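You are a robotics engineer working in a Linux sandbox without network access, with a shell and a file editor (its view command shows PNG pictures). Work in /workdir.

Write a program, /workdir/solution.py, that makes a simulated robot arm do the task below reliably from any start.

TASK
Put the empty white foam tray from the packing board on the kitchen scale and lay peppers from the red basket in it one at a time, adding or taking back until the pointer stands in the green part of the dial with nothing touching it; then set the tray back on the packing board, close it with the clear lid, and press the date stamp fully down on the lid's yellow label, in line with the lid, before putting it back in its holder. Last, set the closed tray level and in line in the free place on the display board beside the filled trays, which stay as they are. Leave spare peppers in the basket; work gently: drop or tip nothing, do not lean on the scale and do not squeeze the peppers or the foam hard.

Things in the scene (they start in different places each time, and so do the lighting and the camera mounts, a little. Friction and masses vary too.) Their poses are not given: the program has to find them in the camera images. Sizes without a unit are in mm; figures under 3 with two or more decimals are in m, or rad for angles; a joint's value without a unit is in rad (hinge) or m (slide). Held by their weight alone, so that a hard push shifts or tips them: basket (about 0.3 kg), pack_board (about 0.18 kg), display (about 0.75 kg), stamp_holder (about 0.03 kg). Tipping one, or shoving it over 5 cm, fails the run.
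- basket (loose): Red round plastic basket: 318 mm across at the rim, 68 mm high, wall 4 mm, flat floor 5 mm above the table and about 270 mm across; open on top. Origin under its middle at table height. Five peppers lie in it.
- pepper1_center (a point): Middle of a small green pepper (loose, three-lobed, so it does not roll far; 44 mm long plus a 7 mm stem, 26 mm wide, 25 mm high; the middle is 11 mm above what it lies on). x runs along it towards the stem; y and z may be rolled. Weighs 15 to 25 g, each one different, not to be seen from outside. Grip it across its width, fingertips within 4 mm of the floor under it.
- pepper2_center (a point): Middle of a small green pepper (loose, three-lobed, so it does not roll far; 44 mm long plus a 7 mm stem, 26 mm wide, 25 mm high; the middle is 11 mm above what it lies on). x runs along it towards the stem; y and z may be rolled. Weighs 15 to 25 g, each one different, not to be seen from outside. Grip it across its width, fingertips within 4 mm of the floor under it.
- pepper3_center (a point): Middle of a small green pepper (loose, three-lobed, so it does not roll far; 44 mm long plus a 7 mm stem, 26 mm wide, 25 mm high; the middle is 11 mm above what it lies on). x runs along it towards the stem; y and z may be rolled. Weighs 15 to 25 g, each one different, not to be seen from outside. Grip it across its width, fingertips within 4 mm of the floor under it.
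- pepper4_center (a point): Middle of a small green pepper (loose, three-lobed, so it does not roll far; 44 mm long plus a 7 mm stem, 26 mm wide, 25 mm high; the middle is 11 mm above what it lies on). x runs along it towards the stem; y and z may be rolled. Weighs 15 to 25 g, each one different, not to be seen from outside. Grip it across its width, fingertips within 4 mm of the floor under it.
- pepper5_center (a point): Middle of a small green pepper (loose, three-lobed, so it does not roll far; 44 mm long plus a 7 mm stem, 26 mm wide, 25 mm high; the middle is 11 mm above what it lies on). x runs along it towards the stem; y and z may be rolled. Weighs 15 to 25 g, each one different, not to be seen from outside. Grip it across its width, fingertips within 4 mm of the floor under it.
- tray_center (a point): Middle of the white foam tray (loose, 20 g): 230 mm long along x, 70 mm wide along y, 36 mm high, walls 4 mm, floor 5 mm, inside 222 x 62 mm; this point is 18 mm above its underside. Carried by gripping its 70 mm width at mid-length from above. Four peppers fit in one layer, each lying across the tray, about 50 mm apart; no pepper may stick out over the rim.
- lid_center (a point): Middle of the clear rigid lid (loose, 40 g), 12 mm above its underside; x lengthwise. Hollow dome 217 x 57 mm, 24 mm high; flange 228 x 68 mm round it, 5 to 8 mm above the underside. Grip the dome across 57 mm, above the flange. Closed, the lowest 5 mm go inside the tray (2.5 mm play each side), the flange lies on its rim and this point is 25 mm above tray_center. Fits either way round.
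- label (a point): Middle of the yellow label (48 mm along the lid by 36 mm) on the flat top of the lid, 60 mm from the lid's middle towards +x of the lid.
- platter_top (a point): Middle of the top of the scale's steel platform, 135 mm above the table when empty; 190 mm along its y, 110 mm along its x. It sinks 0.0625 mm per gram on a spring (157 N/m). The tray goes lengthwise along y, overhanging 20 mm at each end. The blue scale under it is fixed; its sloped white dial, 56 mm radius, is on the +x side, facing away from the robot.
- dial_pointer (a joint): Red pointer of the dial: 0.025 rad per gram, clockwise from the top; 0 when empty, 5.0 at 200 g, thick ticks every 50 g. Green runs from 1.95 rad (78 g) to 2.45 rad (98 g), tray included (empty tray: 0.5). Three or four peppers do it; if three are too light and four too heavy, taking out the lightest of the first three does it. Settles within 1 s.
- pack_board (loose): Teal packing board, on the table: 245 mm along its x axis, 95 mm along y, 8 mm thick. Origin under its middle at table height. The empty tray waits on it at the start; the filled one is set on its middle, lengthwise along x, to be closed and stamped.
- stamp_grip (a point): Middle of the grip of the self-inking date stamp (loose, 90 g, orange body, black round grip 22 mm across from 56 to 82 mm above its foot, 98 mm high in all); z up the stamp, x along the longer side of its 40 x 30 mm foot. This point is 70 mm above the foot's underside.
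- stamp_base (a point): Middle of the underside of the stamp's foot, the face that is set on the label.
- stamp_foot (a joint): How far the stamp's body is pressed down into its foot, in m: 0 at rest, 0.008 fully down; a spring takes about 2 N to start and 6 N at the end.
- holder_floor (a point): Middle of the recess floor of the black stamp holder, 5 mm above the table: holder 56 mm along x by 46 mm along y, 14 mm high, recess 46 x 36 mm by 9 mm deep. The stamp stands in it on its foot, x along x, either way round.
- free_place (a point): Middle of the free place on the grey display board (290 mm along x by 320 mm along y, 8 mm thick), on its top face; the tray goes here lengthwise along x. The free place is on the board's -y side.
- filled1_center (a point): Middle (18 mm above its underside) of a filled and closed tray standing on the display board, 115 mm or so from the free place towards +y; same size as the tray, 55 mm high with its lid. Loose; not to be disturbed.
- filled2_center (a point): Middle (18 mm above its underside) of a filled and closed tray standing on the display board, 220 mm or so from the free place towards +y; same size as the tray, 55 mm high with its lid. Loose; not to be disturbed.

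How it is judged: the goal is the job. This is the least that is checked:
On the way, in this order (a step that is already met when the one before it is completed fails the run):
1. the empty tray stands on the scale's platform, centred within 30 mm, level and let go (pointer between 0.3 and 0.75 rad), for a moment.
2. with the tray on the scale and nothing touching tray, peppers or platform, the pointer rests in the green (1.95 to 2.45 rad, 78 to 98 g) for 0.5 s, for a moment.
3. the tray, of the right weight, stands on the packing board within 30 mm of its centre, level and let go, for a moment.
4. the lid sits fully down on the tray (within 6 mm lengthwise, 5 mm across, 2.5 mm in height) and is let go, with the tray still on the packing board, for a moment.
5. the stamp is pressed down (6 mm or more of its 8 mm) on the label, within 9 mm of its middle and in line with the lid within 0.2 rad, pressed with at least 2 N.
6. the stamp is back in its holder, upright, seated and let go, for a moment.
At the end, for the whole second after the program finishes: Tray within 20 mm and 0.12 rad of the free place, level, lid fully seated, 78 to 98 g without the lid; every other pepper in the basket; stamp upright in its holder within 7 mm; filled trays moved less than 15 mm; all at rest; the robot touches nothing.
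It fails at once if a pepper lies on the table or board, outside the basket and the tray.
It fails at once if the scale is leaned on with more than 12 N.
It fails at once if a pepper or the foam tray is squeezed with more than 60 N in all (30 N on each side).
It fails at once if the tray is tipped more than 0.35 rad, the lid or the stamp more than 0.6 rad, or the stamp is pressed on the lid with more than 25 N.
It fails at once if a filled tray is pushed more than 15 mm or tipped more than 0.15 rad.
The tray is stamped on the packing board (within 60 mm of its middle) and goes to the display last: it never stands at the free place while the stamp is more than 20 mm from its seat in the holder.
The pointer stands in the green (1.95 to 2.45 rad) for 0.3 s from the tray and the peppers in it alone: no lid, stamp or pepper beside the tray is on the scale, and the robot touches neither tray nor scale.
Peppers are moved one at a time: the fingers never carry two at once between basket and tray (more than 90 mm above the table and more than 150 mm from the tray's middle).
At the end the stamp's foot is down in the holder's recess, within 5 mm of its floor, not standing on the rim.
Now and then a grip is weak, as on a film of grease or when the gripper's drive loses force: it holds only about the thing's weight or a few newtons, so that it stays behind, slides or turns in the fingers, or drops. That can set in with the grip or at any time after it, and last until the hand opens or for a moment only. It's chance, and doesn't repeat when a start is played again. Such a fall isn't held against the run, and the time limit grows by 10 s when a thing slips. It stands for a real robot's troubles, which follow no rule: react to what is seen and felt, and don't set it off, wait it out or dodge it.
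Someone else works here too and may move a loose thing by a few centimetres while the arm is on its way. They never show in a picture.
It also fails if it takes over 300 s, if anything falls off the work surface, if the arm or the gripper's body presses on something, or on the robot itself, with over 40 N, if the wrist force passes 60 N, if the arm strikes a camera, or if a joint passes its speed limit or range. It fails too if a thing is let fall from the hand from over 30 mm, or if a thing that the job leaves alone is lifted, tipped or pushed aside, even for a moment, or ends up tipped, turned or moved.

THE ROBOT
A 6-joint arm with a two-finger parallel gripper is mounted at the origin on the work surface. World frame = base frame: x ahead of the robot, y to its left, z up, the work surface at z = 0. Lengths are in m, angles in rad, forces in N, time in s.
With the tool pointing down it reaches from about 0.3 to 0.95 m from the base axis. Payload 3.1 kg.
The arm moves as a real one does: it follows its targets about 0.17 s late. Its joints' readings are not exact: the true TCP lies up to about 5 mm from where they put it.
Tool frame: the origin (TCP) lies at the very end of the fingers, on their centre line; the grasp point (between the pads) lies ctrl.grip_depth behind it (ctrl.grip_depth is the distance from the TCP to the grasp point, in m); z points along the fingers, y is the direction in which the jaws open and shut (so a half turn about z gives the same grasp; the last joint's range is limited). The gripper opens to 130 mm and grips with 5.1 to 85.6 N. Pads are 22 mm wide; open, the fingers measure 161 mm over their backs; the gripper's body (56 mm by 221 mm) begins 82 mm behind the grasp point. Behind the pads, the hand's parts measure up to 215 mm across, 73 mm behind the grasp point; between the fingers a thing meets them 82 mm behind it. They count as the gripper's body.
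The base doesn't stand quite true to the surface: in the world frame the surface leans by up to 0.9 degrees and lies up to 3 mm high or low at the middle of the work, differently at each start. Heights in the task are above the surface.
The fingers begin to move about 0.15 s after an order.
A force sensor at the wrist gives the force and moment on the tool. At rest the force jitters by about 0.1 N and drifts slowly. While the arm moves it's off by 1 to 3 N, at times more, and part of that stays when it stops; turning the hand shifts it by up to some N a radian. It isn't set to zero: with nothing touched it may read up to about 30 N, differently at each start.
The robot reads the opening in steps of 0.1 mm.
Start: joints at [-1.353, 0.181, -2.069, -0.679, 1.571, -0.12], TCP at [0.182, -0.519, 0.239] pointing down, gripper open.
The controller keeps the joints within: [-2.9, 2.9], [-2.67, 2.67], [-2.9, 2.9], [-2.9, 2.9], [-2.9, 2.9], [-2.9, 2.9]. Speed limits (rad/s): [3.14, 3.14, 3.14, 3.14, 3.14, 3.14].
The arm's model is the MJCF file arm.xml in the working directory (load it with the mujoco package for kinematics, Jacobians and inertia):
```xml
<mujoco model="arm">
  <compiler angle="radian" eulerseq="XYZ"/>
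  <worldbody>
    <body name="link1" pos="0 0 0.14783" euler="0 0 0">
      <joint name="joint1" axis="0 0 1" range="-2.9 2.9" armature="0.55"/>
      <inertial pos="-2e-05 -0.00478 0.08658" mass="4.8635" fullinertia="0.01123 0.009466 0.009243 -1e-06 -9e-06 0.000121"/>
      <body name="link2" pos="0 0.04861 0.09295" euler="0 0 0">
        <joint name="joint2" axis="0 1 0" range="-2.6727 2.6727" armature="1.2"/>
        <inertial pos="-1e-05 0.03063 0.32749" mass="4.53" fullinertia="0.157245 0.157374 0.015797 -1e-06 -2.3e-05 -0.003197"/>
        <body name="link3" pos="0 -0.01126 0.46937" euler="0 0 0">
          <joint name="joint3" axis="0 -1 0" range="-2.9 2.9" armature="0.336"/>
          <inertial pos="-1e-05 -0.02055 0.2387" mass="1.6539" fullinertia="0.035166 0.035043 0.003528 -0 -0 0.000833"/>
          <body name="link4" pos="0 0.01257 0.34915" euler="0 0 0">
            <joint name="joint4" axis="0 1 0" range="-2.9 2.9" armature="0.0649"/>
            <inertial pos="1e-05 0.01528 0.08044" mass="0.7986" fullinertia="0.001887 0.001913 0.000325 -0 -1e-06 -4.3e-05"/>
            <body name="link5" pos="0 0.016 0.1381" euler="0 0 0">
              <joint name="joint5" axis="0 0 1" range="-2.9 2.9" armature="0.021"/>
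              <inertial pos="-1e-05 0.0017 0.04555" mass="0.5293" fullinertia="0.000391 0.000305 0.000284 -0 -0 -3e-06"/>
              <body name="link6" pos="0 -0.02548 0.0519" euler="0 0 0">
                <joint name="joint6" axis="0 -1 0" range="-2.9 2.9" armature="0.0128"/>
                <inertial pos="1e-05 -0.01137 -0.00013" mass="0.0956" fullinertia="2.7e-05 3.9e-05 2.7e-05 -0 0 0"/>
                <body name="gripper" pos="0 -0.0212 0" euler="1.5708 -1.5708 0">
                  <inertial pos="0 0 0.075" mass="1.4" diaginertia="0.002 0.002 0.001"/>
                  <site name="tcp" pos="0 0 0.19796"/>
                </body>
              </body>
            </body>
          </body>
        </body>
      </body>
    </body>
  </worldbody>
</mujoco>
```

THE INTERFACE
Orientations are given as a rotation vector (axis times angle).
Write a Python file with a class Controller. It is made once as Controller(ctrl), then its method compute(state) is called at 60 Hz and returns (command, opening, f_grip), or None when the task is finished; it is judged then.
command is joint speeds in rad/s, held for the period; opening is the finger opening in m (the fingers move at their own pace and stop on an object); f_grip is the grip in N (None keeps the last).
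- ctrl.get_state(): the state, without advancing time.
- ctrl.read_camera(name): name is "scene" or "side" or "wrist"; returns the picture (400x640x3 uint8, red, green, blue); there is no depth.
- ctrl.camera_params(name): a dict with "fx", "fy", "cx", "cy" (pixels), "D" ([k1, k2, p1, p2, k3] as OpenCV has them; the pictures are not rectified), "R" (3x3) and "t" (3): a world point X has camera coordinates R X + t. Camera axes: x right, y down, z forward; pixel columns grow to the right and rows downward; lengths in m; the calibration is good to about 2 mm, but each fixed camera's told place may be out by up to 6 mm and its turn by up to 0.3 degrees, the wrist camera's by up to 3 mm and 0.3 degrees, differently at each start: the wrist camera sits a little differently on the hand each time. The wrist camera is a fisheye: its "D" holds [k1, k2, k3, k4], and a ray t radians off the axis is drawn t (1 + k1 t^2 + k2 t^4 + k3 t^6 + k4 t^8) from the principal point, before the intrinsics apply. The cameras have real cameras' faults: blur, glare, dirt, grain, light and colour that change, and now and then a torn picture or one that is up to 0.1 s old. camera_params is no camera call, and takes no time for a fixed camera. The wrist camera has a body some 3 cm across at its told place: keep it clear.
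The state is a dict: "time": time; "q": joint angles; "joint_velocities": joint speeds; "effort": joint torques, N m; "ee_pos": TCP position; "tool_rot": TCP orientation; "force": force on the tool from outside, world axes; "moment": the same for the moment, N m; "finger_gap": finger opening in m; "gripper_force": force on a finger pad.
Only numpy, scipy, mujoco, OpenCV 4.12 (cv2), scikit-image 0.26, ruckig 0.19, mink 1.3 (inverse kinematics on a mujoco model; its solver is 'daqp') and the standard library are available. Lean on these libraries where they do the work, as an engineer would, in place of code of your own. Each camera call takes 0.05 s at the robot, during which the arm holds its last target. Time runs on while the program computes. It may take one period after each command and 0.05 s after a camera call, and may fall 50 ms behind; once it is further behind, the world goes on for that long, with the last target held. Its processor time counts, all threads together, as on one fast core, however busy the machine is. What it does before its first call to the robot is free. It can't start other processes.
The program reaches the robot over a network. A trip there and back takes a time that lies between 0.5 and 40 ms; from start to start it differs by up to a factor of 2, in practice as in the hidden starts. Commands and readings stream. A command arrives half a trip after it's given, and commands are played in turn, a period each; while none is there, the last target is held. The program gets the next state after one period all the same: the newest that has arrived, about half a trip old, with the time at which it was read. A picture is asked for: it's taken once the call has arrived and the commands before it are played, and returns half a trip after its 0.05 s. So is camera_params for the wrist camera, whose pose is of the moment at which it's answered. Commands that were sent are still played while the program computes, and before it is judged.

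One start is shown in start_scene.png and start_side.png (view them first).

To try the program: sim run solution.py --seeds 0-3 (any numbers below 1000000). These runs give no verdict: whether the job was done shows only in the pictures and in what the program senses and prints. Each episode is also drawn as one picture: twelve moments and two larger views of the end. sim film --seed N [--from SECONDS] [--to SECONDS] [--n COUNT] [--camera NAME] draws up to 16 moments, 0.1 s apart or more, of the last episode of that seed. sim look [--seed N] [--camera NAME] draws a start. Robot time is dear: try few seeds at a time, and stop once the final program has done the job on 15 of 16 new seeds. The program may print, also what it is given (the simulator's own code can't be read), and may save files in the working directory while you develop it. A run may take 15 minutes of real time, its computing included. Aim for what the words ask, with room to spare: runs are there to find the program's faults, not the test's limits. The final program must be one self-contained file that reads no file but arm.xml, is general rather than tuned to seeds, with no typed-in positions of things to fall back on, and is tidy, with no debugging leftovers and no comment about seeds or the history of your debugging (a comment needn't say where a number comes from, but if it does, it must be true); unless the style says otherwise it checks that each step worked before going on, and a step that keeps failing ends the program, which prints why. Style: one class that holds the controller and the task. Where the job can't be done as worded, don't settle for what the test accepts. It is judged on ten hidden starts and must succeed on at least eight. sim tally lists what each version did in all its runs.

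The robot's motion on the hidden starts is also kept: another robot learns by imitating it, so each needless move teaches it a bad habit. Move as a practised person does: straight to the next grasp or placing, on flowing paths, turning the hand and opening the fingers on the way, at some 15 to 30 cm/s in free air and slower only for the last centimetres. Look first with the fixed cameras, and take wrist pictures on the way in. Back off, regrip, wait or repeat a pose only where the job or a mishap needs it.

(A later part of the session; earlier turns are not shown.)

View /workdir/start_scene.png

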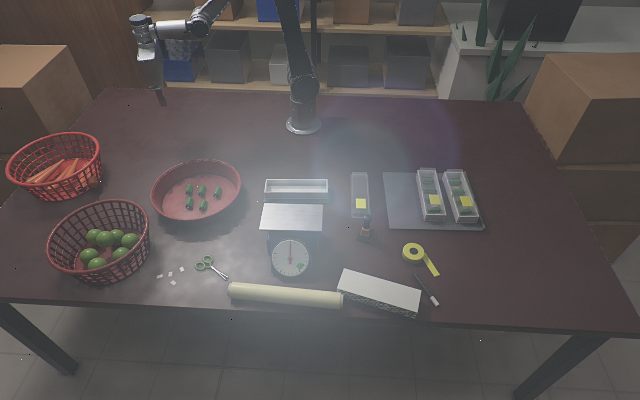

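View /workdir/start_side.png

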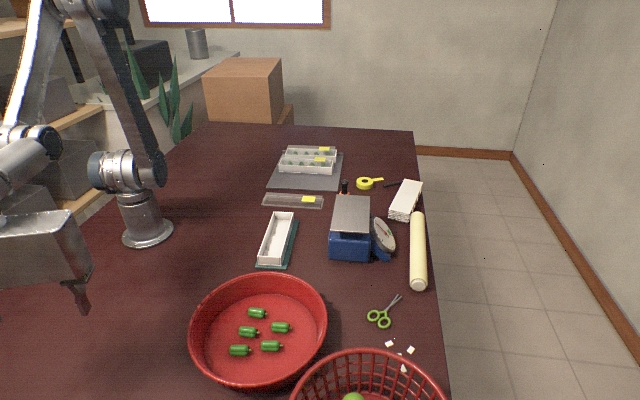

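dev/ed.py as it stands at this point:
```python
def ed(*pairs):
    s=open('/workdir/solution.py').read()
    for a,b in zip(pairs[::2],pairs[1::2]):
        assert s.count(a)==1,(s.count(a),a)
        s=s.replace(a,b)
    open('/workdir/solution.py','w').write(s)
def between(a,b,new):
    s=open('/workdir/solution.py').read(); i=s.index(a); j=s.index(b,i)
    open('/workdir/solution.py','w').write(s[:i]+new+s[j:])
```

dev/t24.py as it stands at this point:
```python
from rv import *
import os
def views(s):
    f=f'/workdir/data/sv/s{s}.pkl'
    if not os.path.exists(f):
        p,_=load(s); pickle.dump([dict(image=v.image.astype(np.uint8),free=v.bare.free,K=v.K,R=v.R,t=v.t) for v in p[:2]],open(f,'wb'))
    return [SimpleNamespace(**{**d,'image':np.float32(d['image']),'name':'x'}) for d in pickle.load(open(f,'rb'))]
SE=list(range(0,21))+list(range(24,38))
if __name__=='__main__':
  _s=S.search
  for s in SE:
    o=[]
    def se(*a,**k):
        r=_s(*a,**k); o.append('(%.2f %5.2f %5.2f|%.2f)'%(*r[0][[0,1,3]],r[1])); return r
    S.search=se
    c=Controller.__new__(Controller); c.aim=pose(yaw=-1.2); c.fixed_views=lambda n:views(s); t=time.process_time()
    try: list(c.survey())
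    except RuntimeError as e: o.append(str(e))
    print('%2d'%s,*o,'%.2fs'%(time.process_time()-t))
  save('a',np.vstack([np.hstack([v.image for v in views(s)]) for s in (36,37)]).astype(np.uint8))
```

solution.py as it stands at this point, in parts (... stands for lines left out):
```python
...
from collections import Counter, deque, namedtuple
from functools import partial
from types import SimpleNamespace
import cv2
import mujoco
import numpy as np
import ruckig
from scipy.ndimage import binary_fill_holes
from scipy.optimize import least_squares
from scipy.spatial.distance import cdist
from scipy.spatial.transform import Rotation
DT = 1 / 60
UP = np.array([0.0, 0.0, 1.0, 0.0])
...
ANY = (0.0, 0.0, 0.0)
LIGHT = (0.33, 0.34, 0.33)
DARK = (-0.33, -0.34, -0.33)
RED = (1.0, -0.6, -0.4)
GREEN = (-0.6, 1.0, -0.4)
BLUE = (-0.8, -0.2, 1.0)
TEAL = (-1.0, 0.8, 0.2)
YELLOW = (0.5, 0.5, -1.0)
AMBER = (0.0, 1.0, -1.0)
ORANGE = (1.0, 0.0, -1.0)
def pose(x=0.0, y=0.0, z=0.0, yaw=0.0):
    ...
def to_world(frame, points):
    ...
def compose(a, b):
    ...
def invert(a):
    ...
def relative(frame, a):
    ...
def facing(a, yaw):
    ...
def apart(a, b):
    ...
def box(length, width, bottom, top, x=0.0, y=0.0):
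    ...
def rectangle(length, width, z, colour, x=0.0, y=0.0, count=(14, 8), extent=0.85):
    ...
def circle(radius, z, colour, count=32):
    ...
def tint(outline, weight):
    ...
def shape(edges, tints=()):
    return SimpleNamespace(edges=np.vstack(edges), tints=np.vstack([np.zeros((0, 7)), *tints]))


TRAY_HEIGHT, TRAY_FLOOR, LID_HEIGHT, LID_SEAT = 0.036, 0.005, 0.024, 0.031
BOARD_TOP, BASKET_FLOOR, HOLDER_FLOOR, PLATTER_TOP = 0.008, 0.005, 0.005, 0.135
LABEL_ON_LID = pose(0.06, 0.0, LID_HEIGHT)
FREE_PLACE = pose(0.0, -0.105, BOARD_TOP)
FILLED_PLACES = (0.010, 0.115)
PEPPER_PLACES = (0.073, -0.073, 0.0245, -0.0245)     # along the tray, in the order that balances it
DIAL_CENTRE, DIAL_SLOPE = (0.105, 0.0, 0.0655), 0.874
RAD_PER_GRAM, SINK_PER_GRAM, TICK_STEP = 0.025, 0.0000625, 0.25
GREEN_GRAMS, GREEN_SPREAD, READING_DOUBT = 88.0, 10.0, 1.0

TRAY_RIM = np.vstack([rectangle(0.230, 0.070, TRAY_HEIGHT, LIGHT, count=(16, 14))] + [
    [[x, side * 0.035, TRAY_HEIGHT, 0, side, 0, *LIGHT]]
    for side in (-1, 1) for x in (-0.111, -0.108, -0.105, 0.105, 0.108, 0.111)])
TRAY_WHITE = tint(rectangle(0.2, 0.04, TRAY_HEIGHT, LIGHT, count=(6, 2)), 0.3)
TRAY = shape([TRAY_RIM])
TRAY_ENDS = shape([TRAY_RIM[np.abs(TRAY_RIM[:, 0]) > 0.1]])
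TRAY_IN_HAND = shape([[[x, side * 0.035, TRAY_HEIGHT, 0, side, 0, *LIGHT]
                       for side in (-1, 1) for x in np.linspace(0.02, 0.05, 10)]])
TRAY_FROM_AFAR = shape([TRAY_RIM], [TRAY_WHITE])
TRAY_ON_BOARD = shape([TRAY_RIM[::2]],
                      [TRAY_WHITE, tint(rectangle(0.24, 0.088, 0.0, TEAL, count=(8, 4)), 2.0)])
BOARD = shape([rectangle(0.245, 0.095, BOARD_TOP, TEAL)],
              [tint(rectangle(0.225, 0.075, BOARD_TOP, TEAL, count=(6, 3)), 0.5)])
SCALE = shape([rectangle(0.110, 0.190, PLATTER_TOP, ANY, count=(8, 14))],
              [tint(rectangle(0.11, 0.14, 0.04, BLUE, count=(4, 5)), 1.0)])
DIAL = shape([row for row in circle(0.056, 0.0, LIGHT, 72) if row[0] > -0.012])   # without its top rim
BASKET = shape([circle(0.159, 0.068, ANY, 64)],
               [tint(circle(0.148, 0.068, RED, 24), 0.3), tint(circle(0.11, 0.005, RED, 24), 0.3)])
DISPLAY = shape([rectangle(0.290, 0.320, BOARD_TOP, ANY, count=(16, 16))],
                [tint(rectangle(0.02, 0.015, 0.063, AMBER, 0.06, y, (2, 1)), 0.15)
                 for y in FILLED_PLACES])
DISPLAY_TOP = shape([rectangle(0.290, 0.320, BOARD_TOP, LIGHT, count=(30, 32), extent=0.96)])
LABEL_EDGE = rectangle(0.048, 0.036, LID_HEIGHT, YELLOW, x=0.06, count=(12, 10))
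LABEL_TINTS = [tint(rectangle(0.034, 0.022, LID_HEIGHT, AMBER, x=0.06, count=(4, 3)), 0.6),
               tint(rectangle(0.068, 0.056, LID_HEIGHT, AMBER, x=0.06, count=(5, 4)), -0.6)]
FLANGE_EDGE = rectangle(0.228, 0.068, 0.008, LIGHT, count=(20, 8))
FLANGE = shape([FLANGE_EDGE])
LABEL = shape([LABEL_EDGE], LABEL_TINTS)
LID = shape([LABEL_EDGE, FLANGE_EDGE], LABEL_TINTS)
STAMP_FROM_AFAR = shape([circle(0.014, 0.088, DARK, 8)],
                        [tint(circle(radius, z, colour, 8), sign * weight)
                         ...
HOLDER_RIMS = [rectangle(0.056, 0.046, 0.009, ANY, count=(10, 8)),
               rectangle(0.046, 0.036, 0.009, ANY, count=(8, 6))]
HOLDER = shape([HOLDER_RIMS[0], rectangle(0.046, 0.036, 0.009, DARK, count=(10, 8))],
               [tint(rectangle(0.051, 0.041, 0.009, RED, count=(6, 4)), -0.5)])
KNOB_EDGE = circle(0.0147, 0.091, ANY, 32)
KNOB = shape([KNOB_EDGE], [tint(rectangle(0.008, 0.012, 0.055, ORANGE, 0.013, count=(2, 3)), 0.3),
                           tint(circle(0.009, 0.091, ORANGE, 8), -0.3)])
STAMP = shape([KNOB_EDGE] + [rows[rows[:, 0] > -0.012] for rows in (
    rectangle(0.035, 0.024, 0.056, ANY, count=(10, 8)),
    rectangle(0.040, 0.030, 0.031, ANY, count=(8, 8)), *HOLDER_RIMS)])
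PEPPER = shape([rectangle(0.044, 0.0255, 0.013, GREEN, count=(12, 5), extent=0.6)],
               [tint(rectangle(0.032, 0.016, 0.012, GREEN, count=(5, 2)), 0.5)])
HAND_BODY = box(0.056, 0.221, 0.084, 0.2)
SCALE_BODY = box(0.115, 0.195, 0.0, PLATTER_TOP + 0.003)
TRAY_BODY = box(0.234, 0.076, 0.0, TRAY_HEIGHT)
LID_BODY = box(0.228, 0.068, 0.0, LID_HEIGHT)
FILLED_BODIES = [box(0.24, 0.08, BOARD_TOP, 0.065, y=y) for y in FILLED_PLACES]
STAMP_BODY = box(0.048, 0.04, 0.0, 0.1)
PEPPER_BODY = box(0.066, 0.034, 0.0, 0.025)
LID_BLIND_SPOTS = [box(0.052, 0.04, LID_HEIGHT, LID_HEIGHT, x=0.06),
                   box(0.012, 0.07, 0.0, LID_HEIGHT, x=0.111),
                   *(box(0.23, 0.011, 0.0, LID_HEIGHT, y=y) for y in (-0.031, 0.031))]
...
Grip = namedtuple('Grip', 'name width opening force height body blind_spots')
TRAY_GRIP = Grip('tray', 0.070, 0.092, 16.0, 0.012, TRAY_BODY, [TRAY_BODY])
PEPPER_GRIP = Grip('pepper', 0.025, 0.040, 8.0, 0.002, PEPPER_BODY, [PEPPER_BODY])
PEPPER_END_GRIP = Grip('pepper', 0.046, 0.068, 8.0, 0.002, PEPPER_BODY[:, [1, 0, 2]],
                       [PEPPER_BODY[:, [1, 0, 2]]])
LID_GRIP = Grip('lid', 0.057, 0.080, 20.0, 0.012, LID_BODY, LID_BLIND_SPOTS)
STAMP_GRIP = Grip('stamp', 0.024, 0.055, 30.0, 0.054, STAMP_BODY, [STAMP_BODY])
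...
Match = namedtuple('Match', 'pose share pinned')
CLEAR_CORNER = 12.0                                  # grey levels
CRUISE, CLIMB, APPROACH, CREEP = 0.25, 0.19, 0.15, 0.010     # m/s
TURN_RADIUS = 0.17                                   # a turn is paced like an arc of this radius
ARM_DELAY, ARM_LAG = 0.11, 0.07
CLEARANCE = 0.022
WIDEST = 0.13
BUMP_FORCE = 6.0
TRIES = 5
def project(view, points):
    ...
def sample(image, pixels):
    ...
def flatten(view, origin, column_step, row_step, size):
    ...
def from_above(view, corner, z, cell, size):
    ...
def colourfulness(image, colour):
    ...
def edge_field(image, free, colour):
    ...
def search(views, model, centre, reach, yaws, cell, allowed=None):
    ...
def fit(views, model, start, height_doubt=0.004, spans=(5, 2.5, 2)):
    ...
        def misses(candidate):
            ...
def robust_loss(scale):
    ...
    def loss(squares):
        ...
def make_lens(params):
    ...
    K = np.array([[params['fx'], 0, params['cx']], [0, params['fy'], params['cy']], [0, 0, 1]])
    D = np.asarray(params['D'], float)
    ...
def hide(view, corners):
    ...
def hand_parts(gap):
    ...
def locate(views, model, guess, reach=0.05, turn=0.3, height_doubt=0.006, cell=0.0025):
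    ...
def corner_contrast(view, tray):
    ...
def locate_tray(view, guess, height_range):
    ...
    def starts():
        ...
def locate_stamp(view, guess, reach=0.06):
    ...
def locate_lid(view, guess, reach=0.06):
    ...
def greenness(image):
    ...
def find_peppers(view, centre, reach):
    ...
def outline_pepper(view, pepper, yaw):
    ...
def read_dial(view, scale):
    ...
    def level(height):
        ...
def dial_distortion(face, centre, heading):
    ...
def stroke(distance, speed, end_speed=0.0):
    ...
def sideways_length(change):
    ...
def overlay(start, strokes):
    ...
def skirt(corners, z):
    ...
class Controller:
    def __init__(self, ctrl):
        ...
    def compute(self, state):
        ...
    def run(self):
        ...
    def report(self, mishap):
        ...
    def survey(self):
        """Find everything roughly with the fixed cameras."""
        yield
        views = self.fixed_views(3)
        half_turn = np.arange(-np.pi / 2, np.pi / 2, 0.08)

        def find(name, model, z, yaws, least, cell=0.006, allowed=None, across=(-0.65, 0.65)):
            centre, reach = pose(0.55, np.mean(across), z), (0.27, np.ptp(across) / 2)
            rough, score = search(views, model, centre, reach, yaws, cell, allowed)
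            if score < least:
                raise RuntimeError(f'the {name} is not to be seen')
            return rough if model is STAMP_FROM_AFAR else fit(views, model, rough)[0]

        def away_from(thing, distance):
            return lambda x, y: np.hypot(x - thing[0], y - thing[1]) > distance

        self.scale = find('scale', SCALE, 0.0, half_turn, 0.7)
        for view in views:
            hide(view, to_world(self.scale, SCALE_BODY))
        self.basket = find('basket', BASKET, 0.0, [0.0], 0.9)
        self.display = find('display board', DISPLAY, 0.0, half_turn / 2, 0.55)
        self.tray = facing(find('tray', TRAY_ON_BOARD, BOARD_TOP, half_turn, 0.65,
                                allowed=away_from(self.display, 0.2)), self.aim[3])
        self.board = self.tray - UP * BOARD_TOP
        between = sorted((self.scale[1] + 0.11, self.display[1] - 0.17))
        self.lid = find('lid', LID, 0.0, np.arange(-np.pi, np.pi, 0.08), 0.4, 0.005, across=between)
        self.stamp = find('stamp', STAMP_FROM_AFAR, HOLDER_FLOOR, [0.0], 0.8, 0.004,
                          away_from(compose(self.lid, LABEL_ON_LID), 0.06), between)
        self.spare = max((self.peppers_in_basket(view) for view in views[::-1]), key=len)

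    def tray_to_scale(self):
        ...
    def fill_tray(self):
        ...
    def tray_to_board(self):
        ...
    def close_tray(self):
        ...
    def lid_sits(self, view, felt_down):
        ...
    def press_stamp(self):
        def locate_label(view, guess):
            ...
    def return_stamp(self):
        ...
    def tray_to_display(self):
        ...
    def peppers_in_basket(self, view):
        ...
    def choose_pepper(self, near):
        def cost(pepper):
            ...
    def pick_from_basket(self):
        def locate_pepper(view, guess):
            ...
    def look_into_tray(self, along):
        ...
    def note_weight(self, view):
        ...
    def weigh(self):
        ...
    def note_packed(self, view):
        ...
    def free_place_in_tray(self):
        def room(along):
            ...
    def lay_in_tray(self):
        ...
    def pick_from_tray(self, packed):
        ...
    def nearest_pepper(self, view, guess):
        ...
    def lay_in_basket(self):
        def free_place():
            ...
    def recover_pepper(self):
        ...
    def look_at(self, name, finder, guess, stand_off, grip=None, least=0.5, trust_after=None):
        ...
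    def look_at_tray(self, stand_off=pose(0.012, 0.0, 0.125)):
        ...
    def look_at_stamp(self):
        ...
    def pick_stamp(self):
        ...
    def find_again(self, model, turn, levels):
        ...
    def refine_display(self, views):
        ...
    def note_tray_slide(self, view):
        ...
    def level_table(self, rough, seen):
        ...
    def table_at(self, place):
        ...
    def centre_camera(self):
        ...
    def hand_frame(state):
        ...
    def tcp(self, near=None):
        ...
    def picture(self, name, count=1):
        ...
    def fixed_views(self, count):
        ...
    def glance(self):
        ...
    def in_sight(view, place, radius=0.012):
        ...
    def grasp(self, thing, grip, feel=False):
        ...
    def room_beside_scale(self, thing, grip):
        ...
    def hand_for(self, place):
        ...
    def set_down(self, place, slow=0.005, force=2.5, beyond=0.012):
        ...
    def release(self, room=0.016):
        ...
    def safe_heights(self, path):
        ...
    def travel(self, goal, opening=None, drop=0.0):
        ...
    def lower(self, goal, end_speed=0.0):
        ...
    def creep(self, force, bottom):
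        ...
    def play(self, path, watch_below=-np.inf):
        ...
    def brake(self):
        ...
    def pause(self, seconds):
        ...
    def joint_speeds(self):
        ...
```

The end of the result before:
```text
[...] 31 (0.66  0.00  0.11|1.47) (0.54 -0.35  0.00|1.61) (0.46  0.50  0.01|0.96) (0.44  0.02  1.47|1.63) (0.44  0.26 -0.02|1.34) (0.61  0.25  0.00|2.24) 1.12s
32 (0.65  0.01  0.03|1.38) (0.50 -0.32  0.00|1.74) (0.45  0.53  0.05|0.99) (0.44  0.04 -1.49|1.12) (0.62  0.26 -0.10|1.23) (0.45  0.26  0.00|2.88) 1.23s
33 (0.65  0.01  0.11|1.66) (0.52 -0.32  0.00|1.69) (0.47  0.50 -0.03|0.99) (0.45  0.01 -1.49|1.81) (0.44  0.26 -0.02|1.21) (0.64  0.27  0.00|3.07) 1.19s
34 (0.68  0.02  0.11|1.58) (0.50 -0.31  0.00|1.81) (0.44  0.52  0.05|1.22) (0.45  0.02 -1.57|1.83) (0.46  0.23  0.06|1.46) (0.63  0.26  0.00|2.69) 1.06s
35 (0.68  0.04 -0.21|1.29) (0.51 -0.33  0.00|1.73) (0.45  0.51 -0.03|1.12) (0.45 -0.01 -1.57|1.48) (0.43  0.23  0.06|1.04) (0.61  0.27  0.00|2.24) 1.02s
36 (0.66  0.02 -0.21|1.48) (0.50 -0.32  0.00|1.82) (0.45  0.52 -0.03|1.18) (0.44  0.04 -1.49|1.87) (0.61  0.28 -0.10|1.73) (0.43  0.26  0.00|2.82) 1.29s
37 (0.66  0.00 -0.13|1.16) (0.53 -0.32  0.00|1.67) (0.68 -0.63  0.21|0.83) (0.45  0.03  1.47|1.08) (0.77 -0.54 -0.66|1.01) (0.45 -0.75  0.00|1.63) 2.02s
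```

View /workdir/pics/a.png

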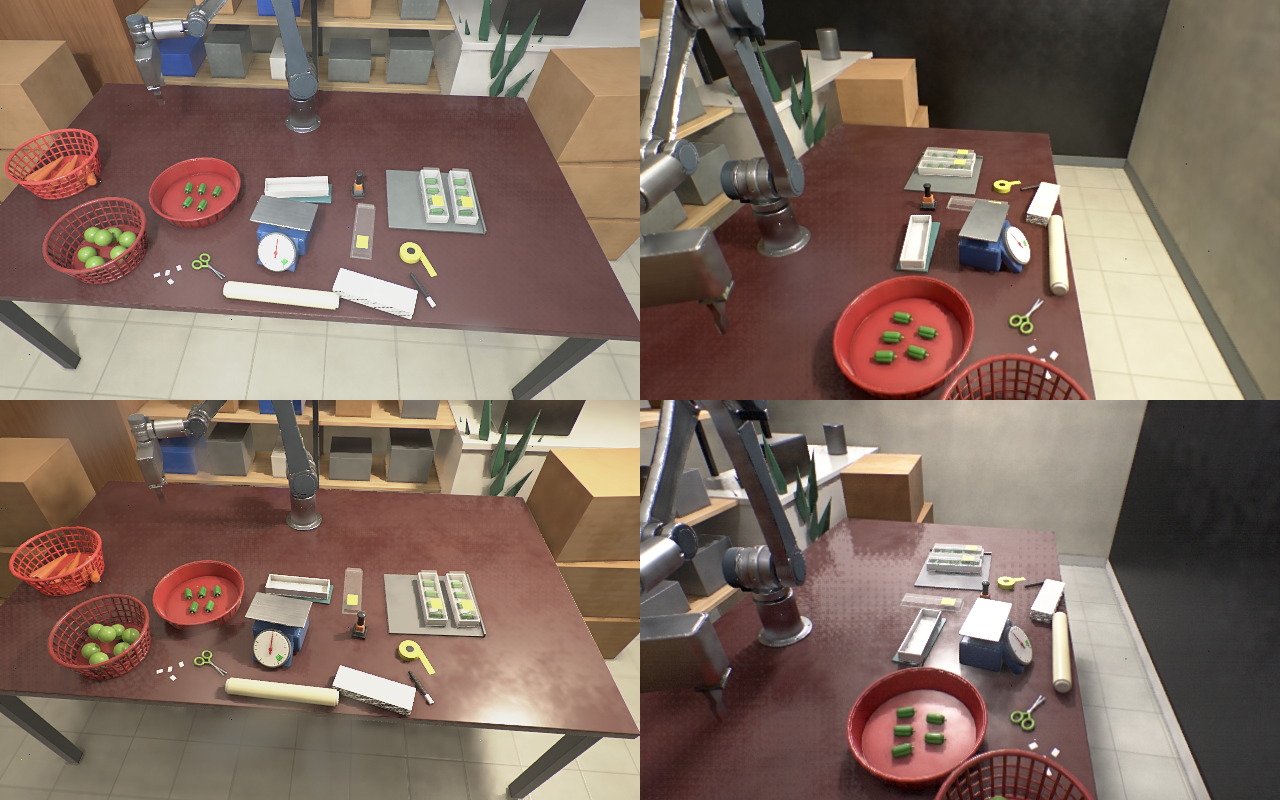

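```bash
cd /workdir/dev; cat > e36.py <<'E'
from ed import *
ed("""                [tint(rectangle(0.02, 0.015, 0.063, AMBER, 0.06, y, (2, 1)), 0.15)
                 for y in FILLED_PLACES])
""","""                [tint(rectangle(0.22, 0.05, BOARD_TOP, RED, y=FREE_PLACE[1], count=(6, 2)), -0.3),
                 *(tint(rectangle(0.02, 0.015, 0.063, AMBER, 0.06, y, (2, 1)), 0.15)
                   for y in FILLED_PLACES)])
""")
ed("""        self.display = find('display board', DISPLAY, 0.0, half_turn / 2, 0.55)
""","""        self.display = find('display board', DISPLAY, 0.0, half_turn / 2, 0.45,
                            allowed=away_from(self.basket, 0.4))
""")
E
python e36.py; cat > t25.py <<'E'
from t24 import *
_s=S.search
for s in SE:
    o=[]
    def se(v,m,c,reach,y,cell,al=None):
        r=_s(v,m,c,reach,y,cell,al); p=r[0]
        r2=_s(v,m,c,reach,y,cell,lambda x,y:(np.hypot(x-p[0],y-p[1])>.04)&(True if al is None else al(x,y)))
        o.append('(%.2f %5.2f|%.2f %.2f %.2f)%s'%(*p[:2],r[1],r2[1],apart(p,r2[0]),'!' if r2[1]>.8*r[1] else ' ')); return r
    S.search=se
    c=Controller.__new__(Controller); c.aim=pose(yaw=-1.2); c.fixed_views=lambda n:views(s)
    try: list(c.survey())
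    except RuntimeError as e: o.append(str(e))
    print('%2d'%s,*o)
E
python t25.py; python rv.py 36 "[25,27,28,40]"
```

View /workdir/pics/a.png

```text
 0 (0.68  0.04|1.44 0.95 0.04)  (0.53 -0.34|1.66 1.31 0.31)  (0.45  0.52|0.84 0.52 0.11)  (0.44  0.01|1.17 0.83 0.72)  (0.44  0.25|1.08 0.95 0.13)! (0.61  0.26|2.83 1.00 0.07) 
 1 (0.67  0.01|1.49 0.93 0.04)  (0.53 -0.30|1.75 1.34 0.35)  (0.47  0.50|0.97 0.61 0.11)  (0.45 -0.01|1.72 1.25 0.05)  (0.63  0.26|1.21 1.00 0.13)! (0.44  0.23|3.53 0.96 0.34) 
 2 (0.67  0.03|1.52 0.87 0.04)  (0.52 -0.34|1.64 1.40 0.31)! (0.44  0.51|1.06 0.64 0.11)  (0.45  0.04|1.45 1.12 0.05)  (0.46  0.26|1.32 1.12 0.12)! (0.63  0.27|3.14 0.94 0.07) 
 3 (0.65  0.02|1.38 0.81 0.05)  (0.51 -0.34|1.67 1.40 0.33)! (0.48  0.49|0.97 0.60 0.10)  (0.45  0.03|1.60 1.05 0.05)  (0.46  0.26|1.29 1.05 0.12)! (0.62  0.27|2.91 0.94 0.19) 
 4 (0.66  0.04|1.02 0.69 0.07)  (0.54 -0.32|1.65 1.57 0.32)! (0.47  0.52|1.02 0.51 0.11)  (0.44  0.02|1.05 0.89 0.04)! (0.61  0.27|1.12 0.97 0.12)! (0.43  0.24|2.60 0.82 0.28) 
 5 (0.68  0.04|1.58 0.97 0.05)  (0.54 -0.31|1.58 1.23 0.33)  (0.44  0.50|0.85 0.49 0.13)  (0.44  0.01|1.43 0.93 0.05)  (0.44  0.25|1.08 0.90 0.12)! (0.62  0.27|3.64 0.95 0.07) 
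 6 (0.66  0.02|1.32 0.90 0.05)  (0.53 -0.34|1.66 1.40 0.32)! (0.43  0.52|1.17 0.63 0.11)  (0.45  0.02|1.24 1.05 0.05)! (0.46  0.24|0.74 0.65 0.12)! (0.64  0.25|2.17 0.85 0.09) 
 7 (0.66  0.04|1.53 0.97 0.05)  (0.53 -0.30|1.76 1.40 0.34)  (0.45  0.52|1.21 0.71 0.11)  (0.45  0.01|1.43 0.96 0.05)  (0.45  0.24|1.52 1.25 0.12)! (0.62  0.28|2.30 0.84 0.06) 
 8 (0.67  0.02|1.40 0.85 0.04)  (0.52 -0.30|1.55 1.31 0.35)! (0.46  0.50|1.03 0.63 0.10)  (0.45 -0.01|1.52 1.09 0.05)  (0.62  0.26|1.25 1.04 0.12)! (0.43  0.28|2.94 0.74 0.08) 
 9 (0.68  0.02|1.34 0.82 0.04)  (0.54 -0.33|1.69 1.50 0.31)! (0.44  0.52|1.03 0.60 0.11)  (0.45  0.02|1.27 0.83 0.04)  (0.63  0.25|1.65 1.45 0.12)! (0.42  0.25|2.68 0.66 0.09) 
10 (0.66  0.03|1.28 0.80 0.05)  (0.55 -0.33|1.56 1.35 0.30)! (0.45  0.52|0.94 0.62 0.13)  (0.45  0.01|1.19 0.88 0.04)  (0.62  0.26|1.51 1.24 0.12)! (0.43  0.27|2.15 0.63 0.08) 
11 (0.65  0.03|1.41 0.90 0.04)  (0.50 -0.33|1.74 1.42 0.34)! (0.43  0.50|1.04 0.60 0.11)  (0.45  0.00|1.21 0.99 0.04)! (0.62  0.26|1.72 1.49 0.12)! (0.45  0.24|2.84 0.61 0.30) 
12 (0.68  0.01|1.41 0.92 0.04)  (0.51 -0.30|1.80 1.41 0.36)  (0.46  0.51|0.95 0.61 0.11)  (0.46  0.03|1.35 0.99 0.05)  (0.64  0.28|1.56 1.44 0.12)! (0.43  0.25|1.96 0.70 0.28) 
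13 (0.67  0.04|1.45 0.88 0.04)  (0.54 -0.31|1.76 1.42 0.33)! (0.45  0.53|1.06 0.66 0.11)  (0.44  0.02|1.62 1.11 0.04)  (0.62  0.25|1.39 1.14 0.12)! (0.45  0.27|2.82 0.88 0.04) 
14 (0.68  0.01|1.55 1.05 0.04)  (0.54 -0.33|1.69 1.35 0.31)! (0.47  0.52|0.96 0.62 0.09)  (0.45  0.04|1.84 1.36 0.04)  (0.45  0.24|1.44 1.18 0.12)! (0.63  0.28|2.41 1.30 0.16) 
15 (0.67  0.01|1.43 1.01 0.04)  (0.54 -0.30|1.58 1.33 0.04)! (0.47  0.51|1.23 0.70 0.11)  (0.46 -0.01|1.38 0.99 0.05)  (0.44  0.26|1.43 1.23 0.12)! (0.62  0.27|2.13 0.92 0.11) 
16 (0.68  0.02|1.35 0.97 0.04)  (0.53 -0.32|1.73 1.14 0.32)  (0.45  0.49|0.99 0.65 0.11)  (0.44  0.02|1.53 1.20 0.05)  (0.46  0.26|1.38 1.23 0.12)! (0.63  0.27|1.92 1.03 0.04) 
17 (0.66  0.00|1.08 0.61 0.05)  (0.55 -0.34|1.55 1.39 0.30)! (0.44  0.52|0.90 0.57 0.11)  (0.45  0.04|1.05 0.76 0.21)  (0.45  0.25|0.98 0.75 0.12)  (0.62  0.28|2.77 1.06 0.05) 
18 (0.66  0.03|1.25 0.83 0.04)  (0.52 -0.31|1.63 1.24 0.34)  (0.44  0.51|1.03 0.58 0.11)  (0.45  0.04|1.38 1.09 0.05)  (0.43  0.27|0.89 0.80 0.13)! (0.62  0.27|2.01 0.90 0.05) 
19 (0.66  0.04|1.43 1.05 0.04)  (0.52 -0.31|1.75 1.39 0.34)  (0.43  0.50|1.08 0.61 0.11)  (0.45 -0.01|1.63 1.12 0.05)  (0.61  0.27|1.52 1.33 0.12)! (0.45  0.25|3.01 0.75 0.24) 
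20 (0.66  0.04|1.36 0.96 0.04)  (0.51 -0.33|1.71 1.38 0.34)! (0.44  0.51|0.96 0.59 0.08)  (0.44  0.00|1.67 1.45 0.05)! (0.61  0.26|1.71 1.42 0.12)! (0.43  0.25|3.08 0.83 0.28) 
24 (0.68 -0.01|1.30 0.74 0.04)  (0.51 -0.34|1.58 1.40 0.32)! (0.47  0.50|1.12 0.70 0.11)  (0.45  0.02|1.47 1.18 0.05)  (0.43  0.27|1.32 1.10 0.12)! (0.61  0.27|2.70 0.81 0.06) 
25 (0.67  0.00|1.45 0.97 0.04)  (0.50 -0.35|1.72 1.43 0.32)! (0.44  0.51|1.13 0.62 0.11)  (0.45  0.02|1.37 1.04 0.04)  (0.63  0.27|1.63 1.39 0.12)! (0.43  0.28|2.36 0.68 0.06) 
26 (0.66  0.02|1.34 0.90 0.07)  (0.53 -0.34|1.63 1.44 0.31)! (0.47  0.50|0.90 0.53 0.10)  (0.45  0.00|1.45 1.21 0.04)! (0.64  0.27|0.62 0.61 0.21)! (0.44  0.25|3.57 0.97 0.28) 
27 (0.68  0.04|1.29 0.78 0.05)  (0.53 -0.33|1.55 1.41 0.32)! (0.48  0.52|1.04 0.59 0.11)  (0.46  0.04|1.17 0.78 0.05)  (0.62  0.27|0.93 0.72 0.20)  (0.44  0.24|2.27 1.05 0.34) 
28 (0.66  0.05|1.53 0.99 0.04)  (0.54 -0.30|1.78 1.57 0.33)! (0.47  0.50|1.12 0.63 0.10)  (0.45  0.00|1.66 1.14 0.06)  (0.44  0.25|1.42 1.23 0.13)! (0.62  0.27|3.02 0.74 0.09) 
29 (0.67  0.02|1.22 0.78 0.04)  (0.50 -0.32|1.69 1.37 0.35)! (0.48  0.50|1.02 0.59 0.10)  (0.44  0.02|1.49 0.96 0.05)  (0.43  0.27|1.37 1.16 0.12)! (0.62  0.28|1.00 0.57 0.08) 
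30 (0.68  0.04|1.53 1.01 0.04)  (0.51 -0.33|1.81 1.39 0.34)  (0.45  0.52|1.01 0.66 0.10)  (0.45  0.01|1.78 1.20 0.04)  (0.63  0.27|1.69 1.44 0.12)! (0.46  0.24|2.79 0.91 0.27) 
31 (0.66  0.00|1.47 0.90 0.04)  (0.54 -0.35|1.61 1.29 0.30)! (0.46  0.50|0.96 0.62 0.11)  (0.44  0.02|1.63 1.33 0.04)! (0.44  0.26|1.34 1.06 0.12)  (0.61  0.25|2.24 0.72 0.18) 
32 (0.65  0.01|1.38 0.98 0.04)  (0.50 -0.32|1.74 1.43 0.34)! (0.45  0.53|0.95 0.53 0.11)  (0.44  0.04|1.12 0.94 0.04)! (0.62  0.26|1.23 1.04 0.12)! (0.45  0.26|2.88 1.14 0.04) 
33 (0.65  0.01|1.66 1.06 0.04)  (0.52 -0.32|1.69 1.39 0.33)! (0.47  0.50|0.99 0.59 0.11)  (0.45  0.01|1.81 1.25 0.05)  (0.44  0.26|1.21 1.07 0.12)! (0.64  0.27|3.07 0.91 0.06) 
34 (0.68  0.02|1.58 1.02 0.04)  (0.50 -0.31|1.81 1.44 0.36)  (0.44  0.52|1.22 0.64 0.11)  (0.45  0.02|1.83 1.35 0.04)  (0.46  0.23|1.46 1.32 0.12)! (0.63  0.26|2.69 1.12 0.16) 
35 (0.68  0.04|1.29 0.91 0.04)  (0.51 -0.33|1.73 1.39 0.34)! (0.45  0.51|1.10 0.61 0.11)  (0.45 -0.01|1.48 1.19 0.04)! (0.43  0.23|1.04 0.87 0.12)! (0.61  0.27|2.24 0.92 0.10) 
36 (0.66  0.02|1.48 0.96 0.04)  (0.50 -0.32|1.82 1.55 0.34)! (0.45  0.52|1.15 0.62 0.11)  (0.44  0.04|1.87 1.32 0.04)  (0.61  0.28|1.73 1.48 0.12)! (0.43  0.26|2.82 0.74 0.38) 
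37 (0.66  0.00|1.16 0.64 0.04)  (0.53 -0.32|1.67 1.57 0.33)! (0.49  0.52|0.74 0.44 0.10)  (0.45  0.03|1.08 0.77 0.21)  (0.45  0.24|1.00 0.86 0.12)! (0.64  0.26|2.64 1.08 0.14)
```

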